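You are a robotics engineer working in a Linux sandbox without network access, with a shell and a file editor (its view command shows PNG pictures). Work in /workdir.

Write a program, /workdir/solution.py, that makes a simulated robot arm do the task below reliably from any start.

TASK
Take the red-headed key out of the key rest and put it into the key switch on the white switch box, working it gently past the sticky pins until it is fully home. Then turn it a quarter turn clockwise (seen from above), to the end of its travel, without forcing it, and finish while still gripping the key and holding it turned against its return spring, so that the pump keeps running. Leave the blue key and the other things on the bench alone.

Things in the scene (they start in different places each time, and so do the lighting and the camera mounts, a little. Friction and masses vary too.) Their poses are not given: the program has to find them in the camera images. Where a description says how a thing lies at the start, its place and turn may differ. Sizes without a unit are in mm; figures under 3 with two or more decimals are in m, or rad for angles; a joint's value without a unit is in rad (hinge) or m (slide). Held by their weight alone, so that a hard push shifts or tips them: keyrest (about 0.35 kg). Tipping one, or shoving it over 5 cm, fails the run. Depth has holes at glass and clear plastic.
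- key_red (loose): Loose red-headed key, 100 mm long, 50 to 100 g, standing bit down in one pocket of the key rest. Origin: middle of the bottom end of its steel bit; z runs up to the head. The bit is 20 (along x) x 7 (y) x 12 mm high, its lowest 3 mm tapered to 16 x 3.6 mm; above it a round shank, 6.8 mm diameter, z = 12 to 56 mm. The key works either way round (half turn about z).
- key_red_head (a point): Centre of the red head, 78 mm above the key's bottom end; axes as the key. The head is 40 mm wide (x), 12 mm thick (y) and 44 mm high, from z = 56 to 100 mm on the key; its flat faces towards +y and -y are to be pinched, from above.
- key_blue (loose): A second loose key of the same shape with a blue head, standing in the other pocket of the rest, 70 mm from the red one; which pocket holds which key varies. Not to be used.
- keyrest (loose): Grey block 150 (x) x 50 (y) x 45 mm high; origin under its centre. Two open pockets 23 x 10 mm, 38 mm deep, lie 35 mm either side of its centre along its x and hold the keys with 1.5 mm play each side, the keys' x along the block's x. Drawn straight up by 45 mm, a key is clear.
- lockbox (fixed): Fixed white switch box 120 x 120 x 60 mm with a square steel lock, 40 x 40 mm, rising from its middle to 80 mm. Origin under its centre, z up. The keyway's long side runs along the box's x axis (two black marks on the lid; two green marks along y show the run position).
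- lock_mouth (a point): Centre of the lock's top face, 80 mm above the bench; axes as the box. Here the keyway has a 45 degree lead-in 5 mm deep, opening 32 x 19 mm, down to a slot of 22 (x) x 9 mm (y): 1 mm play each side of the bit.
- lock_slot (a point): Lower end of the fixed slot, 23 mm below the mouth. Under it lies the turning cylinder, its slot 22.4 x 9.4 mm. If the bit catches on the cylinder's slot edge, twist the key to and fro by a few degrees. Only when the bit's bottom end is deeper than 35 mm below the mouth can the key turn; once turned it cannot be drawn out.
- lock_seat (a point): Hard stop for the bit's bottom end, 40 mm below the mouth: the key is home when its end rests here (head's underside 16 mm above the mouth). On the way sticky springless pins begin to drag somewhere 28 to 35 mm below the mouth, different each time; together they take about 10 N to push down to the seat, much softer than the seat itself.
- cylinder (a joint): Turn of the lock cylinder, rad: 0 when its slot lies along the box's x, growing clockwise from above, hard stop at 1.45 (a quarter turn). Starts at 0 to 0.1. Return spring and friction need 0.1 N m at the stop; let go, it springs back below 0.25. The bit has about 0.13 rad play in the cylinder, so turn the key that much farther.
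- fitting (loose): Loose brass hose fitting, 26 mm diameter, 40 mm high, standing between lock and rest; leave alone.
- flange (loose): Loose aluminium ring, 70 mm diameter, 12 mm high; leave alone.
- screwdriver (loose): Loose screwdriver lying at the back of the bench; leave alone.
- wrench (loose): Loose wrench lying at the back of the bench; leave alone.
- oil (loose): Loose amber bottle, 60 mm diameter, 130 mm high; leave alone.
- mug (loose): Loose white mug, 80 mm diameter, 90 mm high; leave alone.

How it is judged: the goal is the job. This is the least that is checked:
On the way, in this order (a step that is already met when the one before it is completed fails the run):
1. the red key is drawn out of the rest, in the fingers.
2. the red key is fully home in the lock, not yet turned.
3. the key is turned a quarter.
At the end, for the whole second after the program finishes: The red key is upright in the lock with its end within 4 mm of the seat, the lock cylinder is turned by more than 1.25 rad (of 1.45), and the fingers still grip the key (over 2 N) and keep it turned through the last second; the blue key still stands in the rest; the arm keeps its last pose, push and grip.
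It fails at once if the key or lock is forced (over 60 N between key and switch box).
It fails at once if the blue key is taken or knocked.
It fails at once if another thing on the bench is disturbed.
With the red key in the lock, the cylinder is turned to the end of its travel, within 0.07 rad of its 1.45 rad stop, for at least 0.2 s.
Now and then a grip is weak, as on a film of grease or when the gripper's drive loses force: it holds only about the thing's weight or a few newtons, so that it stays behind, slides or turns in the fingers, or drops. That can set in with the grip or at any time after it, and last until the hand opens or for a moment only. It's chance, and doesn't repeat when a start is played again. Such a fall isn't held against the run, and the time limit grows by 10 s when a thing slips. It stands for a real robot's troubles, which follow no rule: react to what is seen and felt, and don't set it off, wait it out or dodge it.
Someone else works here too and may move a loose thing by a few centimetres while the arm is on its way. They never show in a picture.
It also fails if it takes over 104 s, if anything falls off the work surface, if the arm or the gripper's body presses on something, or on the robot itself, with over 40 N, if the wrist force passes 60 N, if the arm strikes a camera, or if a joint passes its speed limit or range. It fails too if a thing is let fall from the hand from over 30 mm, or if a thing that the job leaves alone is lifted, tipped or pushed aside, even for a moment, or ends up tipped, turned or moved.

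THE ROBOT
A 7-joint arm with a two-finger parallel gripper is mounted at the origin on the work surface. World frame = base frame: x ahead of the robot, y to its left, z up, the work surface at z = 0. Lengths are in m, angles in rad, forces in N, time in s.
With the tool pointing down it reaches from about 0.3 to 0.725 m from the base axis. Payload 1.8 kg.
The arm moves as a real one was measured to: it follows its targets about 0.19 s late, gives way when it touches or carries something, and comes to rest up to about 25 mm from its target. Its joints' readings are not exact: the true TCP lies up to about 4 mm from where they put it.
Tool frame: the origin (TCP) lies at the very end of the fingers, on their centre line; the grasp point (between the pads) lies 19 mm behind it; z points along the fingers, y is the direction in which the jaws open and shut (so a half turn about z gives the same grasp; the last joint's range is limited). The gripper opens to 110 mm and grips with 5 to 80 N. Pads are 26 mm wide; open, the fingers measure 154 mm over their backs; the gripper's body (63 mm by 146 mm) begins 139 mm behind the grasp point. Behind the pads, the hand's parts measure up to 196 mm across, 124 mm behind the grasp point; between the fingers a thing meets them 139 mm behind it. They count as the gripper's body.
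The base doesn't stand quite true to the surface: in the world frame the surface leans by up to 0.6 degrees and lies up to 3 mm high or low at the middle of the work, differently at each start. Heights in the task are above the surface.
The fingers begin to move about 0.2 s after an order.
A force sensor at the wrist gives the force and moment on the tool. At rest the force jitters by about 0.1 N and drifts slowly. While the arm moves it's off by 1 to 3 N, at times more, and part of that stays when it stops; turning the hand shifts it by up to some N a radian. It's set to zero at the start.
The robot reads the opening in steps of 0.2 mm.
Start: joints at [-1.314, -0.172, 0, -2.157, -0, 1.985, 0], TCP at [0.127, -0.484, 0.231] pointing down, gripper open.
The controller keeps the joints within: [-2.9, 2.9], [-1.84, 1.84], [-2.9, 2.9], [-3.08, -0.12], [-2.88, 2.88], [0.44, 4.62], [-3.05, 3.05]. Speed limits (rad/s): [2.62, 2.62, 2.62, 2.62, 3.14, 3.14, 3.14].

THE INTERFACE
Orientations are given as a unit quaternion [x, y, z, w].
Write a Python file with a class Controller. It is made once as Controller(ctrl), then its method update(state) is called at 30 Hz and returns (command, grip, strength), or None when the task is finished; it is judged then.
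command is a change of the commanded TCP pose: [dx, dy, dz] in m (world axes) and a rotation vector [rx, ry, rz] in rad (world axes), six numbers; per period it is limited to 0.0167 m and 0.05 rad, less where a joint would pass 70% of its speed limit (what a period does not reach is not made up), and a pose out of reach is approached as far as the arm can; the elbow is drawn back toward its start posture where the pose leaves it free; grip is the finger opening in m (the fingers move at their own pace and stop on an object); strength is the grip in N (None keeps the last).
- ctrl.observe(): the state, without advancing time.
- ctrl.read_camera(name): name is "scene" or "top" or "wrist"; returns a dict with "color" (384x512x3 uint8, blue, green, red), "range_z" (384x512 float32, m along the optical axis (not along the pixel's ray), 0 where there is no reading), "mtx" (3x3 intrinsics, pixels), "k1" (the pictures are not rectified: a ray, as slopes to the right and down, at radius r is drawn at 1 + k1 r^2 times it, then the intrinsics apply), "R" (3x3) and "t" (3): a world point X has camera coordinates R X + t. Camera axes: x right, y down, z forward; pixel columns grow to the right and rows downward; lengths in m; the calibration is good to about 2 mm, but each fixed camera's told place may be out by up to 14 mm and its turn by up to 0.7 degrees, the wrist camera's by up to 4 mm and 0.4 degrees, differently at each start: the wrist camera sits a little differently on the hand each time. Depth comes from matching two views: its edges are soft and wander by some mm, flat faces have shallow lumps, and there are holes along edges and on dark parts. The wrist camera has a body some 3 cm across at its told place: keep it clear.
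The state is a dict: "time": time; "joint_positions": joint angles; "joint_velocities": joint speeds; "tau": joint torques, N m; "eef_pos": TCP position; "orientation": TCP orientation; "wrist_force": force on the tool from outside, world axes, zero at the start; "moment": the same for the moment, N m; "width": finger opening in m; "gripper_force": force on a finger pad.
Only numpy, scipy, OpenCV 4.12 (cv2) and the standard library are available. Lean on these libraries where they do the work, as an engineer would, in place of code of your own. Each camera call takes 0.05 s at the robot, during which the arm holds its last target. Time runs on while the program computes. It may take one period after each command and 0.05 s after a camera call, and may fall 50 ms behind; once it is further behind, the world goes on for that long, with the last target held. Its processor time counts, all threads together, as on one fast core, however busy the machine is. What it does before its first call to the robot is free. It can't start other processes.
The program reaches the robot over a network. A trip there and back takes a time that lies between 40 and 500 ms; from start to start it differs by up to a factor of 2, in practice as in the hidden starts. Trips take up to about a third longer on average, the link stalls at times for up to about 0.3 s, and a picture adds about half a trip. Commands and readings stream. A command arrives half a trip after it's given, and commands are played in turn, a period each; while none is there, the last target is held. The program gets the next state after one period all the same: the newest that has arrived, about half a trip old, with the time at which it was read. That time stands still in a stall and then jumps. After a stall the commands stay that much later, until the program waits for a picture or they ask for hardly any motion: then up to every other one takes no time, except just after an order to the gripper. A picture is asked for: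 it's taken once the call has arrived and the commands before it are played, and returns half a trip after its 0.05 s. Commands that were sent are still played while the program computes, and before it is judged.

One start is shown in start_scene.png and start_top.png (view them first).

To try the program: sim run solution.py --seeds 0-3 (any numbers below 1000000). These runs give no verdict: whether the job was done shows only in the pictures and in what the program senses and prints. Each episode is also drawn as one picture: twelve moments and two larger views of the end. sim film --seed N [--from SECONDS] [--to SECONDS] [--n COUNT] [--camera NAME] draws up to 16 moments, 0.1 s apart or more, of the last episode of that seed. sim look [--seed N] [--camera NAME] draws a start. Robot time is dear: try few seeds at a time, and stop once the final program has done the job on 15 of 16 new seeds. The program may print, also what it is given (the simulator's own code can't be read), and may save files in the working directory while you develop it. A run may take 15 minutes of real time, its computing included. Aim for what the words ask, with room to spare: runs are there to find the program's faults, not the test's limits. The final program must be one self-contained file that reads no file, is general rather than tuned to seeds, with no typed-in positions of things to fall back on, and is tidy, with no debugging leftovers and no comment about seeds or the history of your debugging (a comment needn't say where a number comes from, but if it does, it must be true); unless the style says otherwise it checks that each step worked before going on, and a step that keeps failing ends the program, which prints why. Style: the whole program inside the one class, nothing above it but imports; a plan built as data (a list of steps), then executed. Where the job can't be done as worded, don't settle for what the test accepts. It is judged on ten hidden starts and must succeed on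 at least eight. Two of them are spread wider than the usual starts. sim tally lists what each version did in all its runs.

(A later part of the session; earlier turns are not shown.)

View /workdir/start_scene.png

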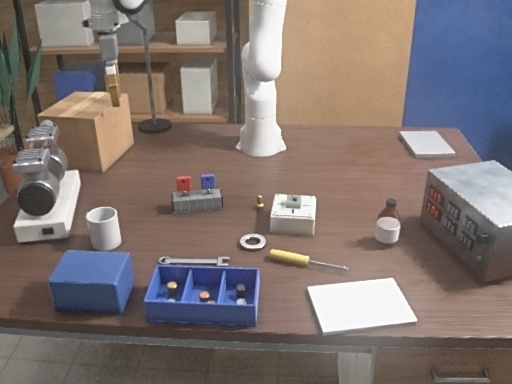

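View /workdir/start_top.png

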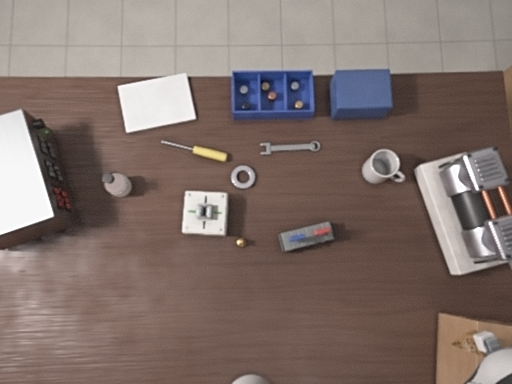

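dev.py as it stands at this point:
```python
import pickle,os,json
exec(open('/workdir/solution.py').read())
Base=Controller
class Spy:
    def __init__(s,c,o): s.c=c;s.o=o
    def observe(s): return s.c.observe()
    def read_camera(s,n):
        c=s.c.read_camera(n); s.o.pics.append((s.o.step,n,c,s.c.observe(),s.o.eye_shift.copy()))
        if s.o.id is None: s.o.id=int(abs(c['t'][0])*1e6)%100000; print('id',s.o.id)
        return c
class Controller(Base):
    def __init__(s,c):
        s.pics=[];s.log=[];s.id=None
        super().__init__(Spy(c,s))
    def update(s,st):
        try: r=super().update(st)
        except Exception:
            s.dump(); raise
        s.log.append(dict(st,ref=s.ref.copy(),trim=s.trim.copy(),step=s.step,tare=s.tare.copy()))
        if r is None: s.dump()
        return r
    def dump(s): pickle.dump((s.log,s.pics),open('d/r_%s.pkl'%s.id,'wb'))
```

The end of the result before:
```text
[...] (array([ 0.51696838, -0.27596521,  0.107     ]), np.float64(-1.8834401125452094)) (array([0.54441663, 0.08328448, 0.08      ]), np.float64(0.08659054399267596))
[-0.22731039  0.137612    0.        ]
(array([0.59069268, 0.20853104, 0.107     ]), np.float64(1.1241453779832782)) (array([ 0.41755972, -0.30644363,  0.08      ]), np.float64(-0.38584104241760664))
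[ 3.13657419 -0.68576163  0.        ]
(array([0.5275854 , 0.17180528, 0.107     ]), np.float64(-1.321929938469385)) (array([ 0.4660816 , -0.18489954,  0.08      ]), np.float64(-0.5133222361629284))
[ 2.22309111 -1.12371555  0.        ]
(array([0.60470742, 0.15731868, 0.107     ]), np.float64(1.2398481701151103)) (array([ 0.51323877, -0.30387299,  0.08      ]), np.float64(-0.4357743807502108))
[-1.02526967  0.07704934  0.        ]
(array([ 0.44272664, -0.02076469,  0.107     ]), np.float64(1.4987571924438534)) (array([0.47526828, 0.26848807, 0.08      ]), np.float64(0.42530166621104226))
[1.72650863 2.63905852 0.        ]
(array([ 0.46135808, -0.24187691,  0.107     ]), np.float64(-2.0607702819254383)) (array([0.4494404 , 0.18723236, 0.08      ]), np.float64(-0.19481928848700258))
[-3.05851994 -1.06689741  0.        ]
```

```bash
cd /workdir; sim run dev.py --seeds 0-1
```

```text
seed 0: ran (47.27 s, 0.17 s of it while the program computed)
  peaks (forces smoothed over 0.04 s; joint_speed as a share of its limit): {'wrist_N': 23.05, 'joint_speed': 0.26}
  printed:
    id 14784
      9.7 s approach_key: key [0.51796827 0.16926303 0.11348247] 1.759 (array([-0.00257692, -0.00056528]), np.float64(-0.00196834031780105))
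     10.9 s approach_key: key [0.51802721 0.16956432 0.11340633] 1.793 (array([-0.0024025 , -0.00046447]), np.float64(-0.009980292589932707))
     15.2 s grip_key: settle 3.1 [-0.8  1.   1.2  2.7  1.5 -0.8]
     16.2 s grip_key: key [0.51743085 0.17157109 0.11346747] 1.787 (array([-0.00240787, -0.00049809]), np.float64(-0.005419201519064653))
     16.2 s grip_key: offset [ 2.4071619  -0.70513472 -1.18121694]
     18.8 s draw_key: held 2.8 -43.3 -0.016
     23.8 s carry_key: held 2.8 -43.2 -0.008
     27.4 s carry_key: settle 2.4 [-1.   0.1  2.   6.2  2.1  4.2]
     27.7 s push_key_home: -4.6 -2.8 [-0.27  0.42  0.09  0.05 -0.01 -0.  ] 0.0
     28.3 s push_key_home: -4.9 3.7 [-0.07  0.49 -0.02  0.05  0.    0.  ] 0.0
     28.7 s push_key_home: -2.1 10.2 [ 0.08  0.51  0.24  0.07 -0.03  0.  ] 0.0
     29.2 s push_key_home: 2.8 16.7 [-0.32  0.14  0.28  0.04  0.08 -0.  ] 0.0
     29.8 s push_key_home: 8.7 23.2 [ 0.41  0.24  0.24 -0.19 -0.27 -0.  ] 0.0
     30.1 s push_key_home: 14.4 29.7 [ 0.12 -0.34  0.74 -0.08 -0.18 -0.  ] 0.0
     30.8 s push_key_home: 22.9 36.1 [ 0.01  0.44  0.59  0.02 -0.1   0.  ] 0.0
     31.2 s push_key_home: 28.7 42.6 [-0.43  0.46  0.45  0.1   0.07  0.  ] 0.0
     31.8 s push_key_home: 30.6 49.1 [-0.88  1.    5.27  0.18  0.36  0.  ] 0.0
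     32.3 s push_key_home: 34.1 55.6 [-0.46  1.73  6.33  0.6   0.16  0.01] 0.0
     32.8 s push_key_home: 35.9 62.1 [-1.14  0.65  8.89  0.23  0.46  0.01] 0.0
     33.3 s push_key_home: 40.2 68.6 [-1.17  1.49 10.93  0.43  0.63  0.02] 0.0
     33.7 s push_key_home: 40.2 73.3 [-3.43  2.43 15.89  0.85  1.37  0.02] 0.0
     34.7 s push_key_home: held 2.9 -43.5 -0.036
     34.7 s push_key_home: key's end 40.2 mm below the mouth, pushing with 18 N
     35.1 s turn_key: 0.040 0.040 40.2 [-5.12  2.24 23.4   0.82  1.96  0.03] 0.009996
     35.4 s turn_key: 0.079 0.040 40.1 [-4.32  1.75 18.24  0.66  1.6   0.03] 0.009996
     35.7 s turn_key: 0.133 0.041 39.8 [-1.88  0.57  8.93  0.26  0.79  0.01] 0.009996
     35.9 s turn_key: 0.207 0.058 39.6 [-1.27  0.53  6.16  0.13  0.48  0.01] 0.009996
     36.2 s turn_key: 0.308 0.095 39.6 [-1.16  0.76  6.66  0.22  0.49  0.01] 0.009996
     36.5 s turn_key: 0.438 0.163 39.8 [-1.36  0.55  6.01  0.27  0.49  0.02] 0.009996
     36.8 s turn_key: 0.571 0.267 39.7 [-1.49  0.62  6.01  0.14  0.58  0.03] 0.009996
     37.0 s turn_key: 0.704 0.384 39.6 [-1.61 -0.16  6.38 -0.32  0.84  0.01] 0.009996
     37.3 s turn_key: 0.838 0.507 39.7 [-1.6   0.61  7.93  0.4   0.71  0.04] 0.009996
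     37.5 s turn_key: 0.971 0.649 39.6 [-1.15  0.39  7.06  0.16  0.61  0.04] 0.009996
     37.7 s turn_key: 1.104 0.738 39.6 [-0.69  1.37  7.79  0.72  0.26  0.07] 0.009996
     38.1 s turn_key: 1.238 0.907 39.7 [-1.62  1.34  8.33  0.3   0.75  0.05] 0.009996
     38.3 s turn_key: 1.367 1.025 39.7 [-1.78  1.73  8.29  0.57  0.7   0.05] 0.009996
     38.6 s turn_key: 1.444 1.168 39.5 [-0.84  1.29  6.9   0.45  0.33  0.07] 0.009996
     38.9 s turn_key: 1.482 1.306 39.6 [-0.12  2.12  7.25  0.71  0.31  0.08] 0.009996
     39.1 s turn_key: 1.501 1.396 39.7 [-0.42  2.7   7.47  0.76  0.32  0.08] 0.009996
     39.4 s turn_key: 1.512 1.449 39.6 [-0.67  2.56  8.08  0.91  0.37  0.07] 0.009996
     39.7 s turn_key: 1.523 1.471 39.7 [-0.59  3.02  8.24  1.02  0.36  0.07] 0.009996
     39.9 s turn_key: 1.533 1.485 39.7 [-0.46  1.94  8.33  0.72  0.37  0.07] 0.009996
     40.2 s turn_key: 1.544 1.503 39.6 [-0.23  2.38  7.68  0.82  0.21  0.08] 0.009996
     40.5 s turn_key: 1.555 1.512 39.7 [0.21 2.33 7.51 0.82 0.09 0.08] 0.009996
     40.7 s turn_key: 1.565 1.523 39.6 [ 0.58  2.52  7.53  0.9  -0.    0.08] 0.009996
     41.0 s turn_key: 1.576 1.535 39.6 [ 0.43  2.58  7.19  0.92 -0.05  0.08] 0.009996
     41.2 s turn_key: 1.587 1.543 39.6 [ 0.59  2.92  6.74  1.07 -0.18  0.08] 0.009996
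     41.5 s turn_key: 1.597 1.552 39.7 [ 0.82  2.63  7.26  0.93 -0.08  0.08] 0.009996
     41.8 s turn_key: 1.608 1.566 39.6 [ 0.73  2.66  6.93  0.94 -0.12  0.09] 0.009996
     42.1 s turn_key: 1.619 1.575 39.7 [ 1.01  2.52  6.99  0.97 -0.15  0.09] 0.009996
     42.3 s turn_key: 1.629 1.585 39.7 [ 1.19  2.71  7.15  1.1  -0.17  0.08] 0.009996
     42.6 s turn_key: 1.640 1.598 39.6 [ 0.77  2.43  6.96  0.96 -0.17  0.08] 0.009996
     42.9 s turn_key: 1.651 1.607 39.7 [ 1.24  2.61  6.95  0.93 -0.19  0.09] 0.009996
     43.1 s turn_key: 1.661 1.616 39.7 [ 0.94  2.77  7.41  0.92 -0.14  0.1 ] 0.009996
     43.4 s turn_key: 1.672 1.628 39.6 [ 1.02  2.17  6.5   0.74 -0.18  0.15] 0.009996
     43.6 s turn_key: 1.683 1.634 39.6 [ 1.25  3.55  7.13  1.34 -0.29  0.18] 0.009996
     45.7 s turn_key: held 3.0 -43.3 -0.025
     45.7 s turn_key: turned 1.66 rad against 0.34 N m, end 39.9 mm below the mouth
     45.7 s turn_key: the key is home, turned and held
seed 1: ran (46.07 s, 0.11 s of it while the program computed)
  peaks (forces smoothed over 0.04 s; joint_speed as a share of its limit): {'wrist_N': 22.26, 'joint_speed': 0.59}
  printed:
    id 26361
     10.5 s approach_key: key [ 0.45467066 -0.04117298  0.11010853] 1.440 (array([-0.00267607, -0.00052801]), np.float64(-0.004293877582916684))
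     12.1 s approach_key: key [ 0.45542432 -0.04015051  0.10999597] 1.468 (array([-0.00196714, -0.00058195]), np.float64(-0.011894098306195726))
     14.6 s grip_key: settle 1.3 [ 0.4  0.1  1.5  1.6  2.5 -6.6]
     15.9 s grip_key: key [ 0.4555217  -0.03854932  0.10972212] 1.465 (array([-0.00204059, -0.00042682]), np.float64(-0.007098318034172921))
     15.9 s grip_key: offset [ 1.80282862 -0.67787926 -2.69870532]
     19.0 s draw_key: held 1.9 -44.7 -0.011
     22.8 s carry_key: held 1.8 -44.7 -0.006
     25.1 s carry_key: settle 1.1 [-0.2 -0.3  0.9  6.1 -4.8 -2.1]
     25.4 s push_key_home: -4.0 -4.1 [-0.35 -0.28 -0.29 -0.08  0.03 -0.  ] 0.0
     26.0 s push_key_home: -2.3 2.4 [-0.34  0.21  0.1  -0.03  0.07 -0.  ] 0.0
     26.5 s push_key_home: -0.6 8.9 [-0.45 -0.17 -0.28 -0.05  0.06 -0.  ] 0.0
     27.0 s push_key_home: 4.7 15.4 [-0.7  -0.66  0.04 -0.06 -0.   -0.01] 0.0
     27.4 s push_key_home: 7.6 21.4 [-0.61  0.67  1.48  0.23  0.05  0.  ] 0.0
     28.0 s push_key_home: 14.8 27.5 [-0.04  0.86  0.86  0.37 -0.18  0.02] 0.0
     28.5 s push_key_home: 20.9 33.9 [-0.23  1.14  1.09  0.68  0.15  0.01] 0.0
     28.9 s push_key_home: 26.7 40.3 [-1.2   1.94  1.65  0.89  0.34  0.02] 0.0
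     29.5 s push_key_home: 30.2 46.8 [-1.22  0.59  3.49  0.06  0.26 -0.  ] 0.0
     30.0 s push_key_home: 33.4 53.3 [-1.11  1.02  4.49  0.59  0.31 -0.  ] 0.0
     30.4 s push_key_home: 35.6 59.8 [-1.26  0.29  7.69  0.13  0.52  0.01] 0.0
     30.9 s push_key_home: 39.1 66.3 [-2.31  0.19  9.32  0.17  0.8   0.01] 0.0
     31.5 s push_key_home: 40.8 71.4 [-3.680e+00 -4.900e-01  1.459e+01 -1.000e-01  1.320e+00  1.000e-02] 0.0
     32.9 s push_key_home: held 2.1 -45.1 -0.038
     32.9 s push_key_home: key's end 40.7 mm below the mouth, pushing with 18 N
     33.3 s turn_key: 0.044 0.039 40.7 [-3.62 -3.65 20.93 -1.38  1.21  0.  ] 0.009996
     33.6 s turn_key: 0.085 0.039 40.6 [-4.14 -2.91 20.45 -1.13  1.38  0.  ] 0.009996
     33.8 s turn_key: 0.141 0.039 40.4 [-2.41 -1.99 13.91 -0.83  0.73  0.  ] 0.009996
     34.2 s turn_key: 0.218 0.040 40.4 [-2.87 -0.49  9.79 -0.1   1.02  0.01] 0.009996
     34.4 s turn_key: 0.322 0.053 40.3 [-1.47 -0.88  6.1  -0.21  0.23 -0.  ] 0.009996
     34.7 s turn_key: 0.454 0.122 40.1 [-1.88 -0.07  7.32  0.09  0.6   0.01] 0.009996
     35.0 s turn_key: 0.588 0.187 40.3 [-1.63 -0.41  7.05  0.12  0.52  0.02] 0.009996
     35.2 s turn_key: 0.721 0.286 40.2 [-2.32 -0.4   8.08  0.13  0.77  0.04] 0.009996
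     35.4 s turn_key: 0.854 0.353 40.2 [-0.8  -0.78  6.83 -0.44  0.35  0.02] 0.009996
     35.8 s turn_key: 0.988 0.550 40.2 [-2.43  0.08  8.63  0.29  0.94  0.06] 0.009996
     36.0 s turn_key: 1.121 0.687 40.1 [-2.68 -0.03  8.02  0.14  0.78  0.05] 0.009996
     36.3 s turn_key: 1.254 0.818 39.9 [-2.14  0.38  6.67  0.34  0.65  0.07] 0.009996
     36.5 s turn_key: 1.379 0.924 40.0 [-1.45 -0.16  6.88  0.47  0.59  0.07] 0.009996
     36.8 s turn_key: 1.450 1.085 40.1 [-1.9   0.24  6.72  0.35  0.54  0.07] 0.009996
     37.0 s turn_key: 1.485 1.184 40.1 [-3.29  0.24  8.83  0.31  0.88  0.07] 0.009996
     37.4 s turn_key: 1.503 1.332 40.2 [-2.13  0.78  7.56  0.38  0.67  0.08] 0.009996
     37.6 s turn_key: 1.513 1.410 40.2 [-2.31  1.27  8.31  0.48  0.89  0.07] 0.009996
     37.8 s turn_key: 1.524 1.444 40.2 [-4.18  1.84 10.18  1.01  1.64  0.07] 0.009996
     38.2 s turn_key: 1.535 1.476 40.1 [-3.75  0.9   9.03  0.45  1.21  0.06] 0.009996
     38.4 s turn_key: 1.545 1.493 40.1 [-2.8   0.59  8.8   0.43  1.02  0.06] 0.009996
     38.6 s turn_key: 1.556 1.498 40.1 [-2.66  0.38  9.15  0.31  1.1   0.05] 0.009996
     38.9 s turn_key: 1.567 1.514 40.1 [-1.24  0.05  5.78  0.23  0.29  0.08] 0.009996
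     39.2 s turn_key: 1.577 1.524 40.2 [-2.39  1.36  8.62  0.69  0.75  0.07] 0.009996
     39.5 s turn_key: 1.588 1.531 40.2 [-2.58  1.96  8.47  0.96  0.8   0.07] 0.009996
     39.8 s turn_key: 1.599 1.542 40.2 [-1.98  1.56  7.46  0.78  0.59  0.07] 0.009996
     40.0 s turn_key: 1.609 1.553 40.1 [-2.31  1.12  7.32  0.71  0.62  0.08] 0.009996
     40.3 s turn_key: 1.620 1.562 40.1 [-2.31  1.51  7.02  0.77  0.66  0.07] 0.009996
     40.6 s turn_key: 1.631 1.574 40.1 [-2.43  1.46  7.47  0.79  0.68  0.07] 0.009996
     40.8 s turn_key: 1.641 1.585 40.0 [-2.32  1.58  7.58  0.83  0.71  0.07] 0.009996
     41.1 s turn_key: 1.652 1.594 40.2 [-2.08  1.75  7.99  0.87  0.72  0.08] 0.009996
     41.3 s turn_key: 1.663 1.602 40.2 [-1.82  1.33  7.56  0.76  0.65  0.08] 0.009996
     41.6 s turn_key: 1.673 1.617 40.1 [-2.38  0.85  7.22  0.6   0.62  0.09] 0.009996
     41.9 s turn_key: 1.684 1.624 40.1 [-2.37  1.31  7.46  0.82  0.66  0.14] 0.009996
     42.1 s turn_key: 1.695 1.631 40.1 [-2.33  1.22  7.1   0.7   0.64  0.18] 0.009996
     44.4 s turn_key: held 2.2 -44.9 -0.027
     44.4 s turn_key: turned 1.67 rad against 0.40 N m, end 40.3 mm below the mouth
     44.4 s turn_key: the key is home, turned and held
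seed 0 drawn, picture: /workdir/pics/film_13_0.png
seed 1 drawn, picture: /workdir/pics/film_13_1.png
2 run
```

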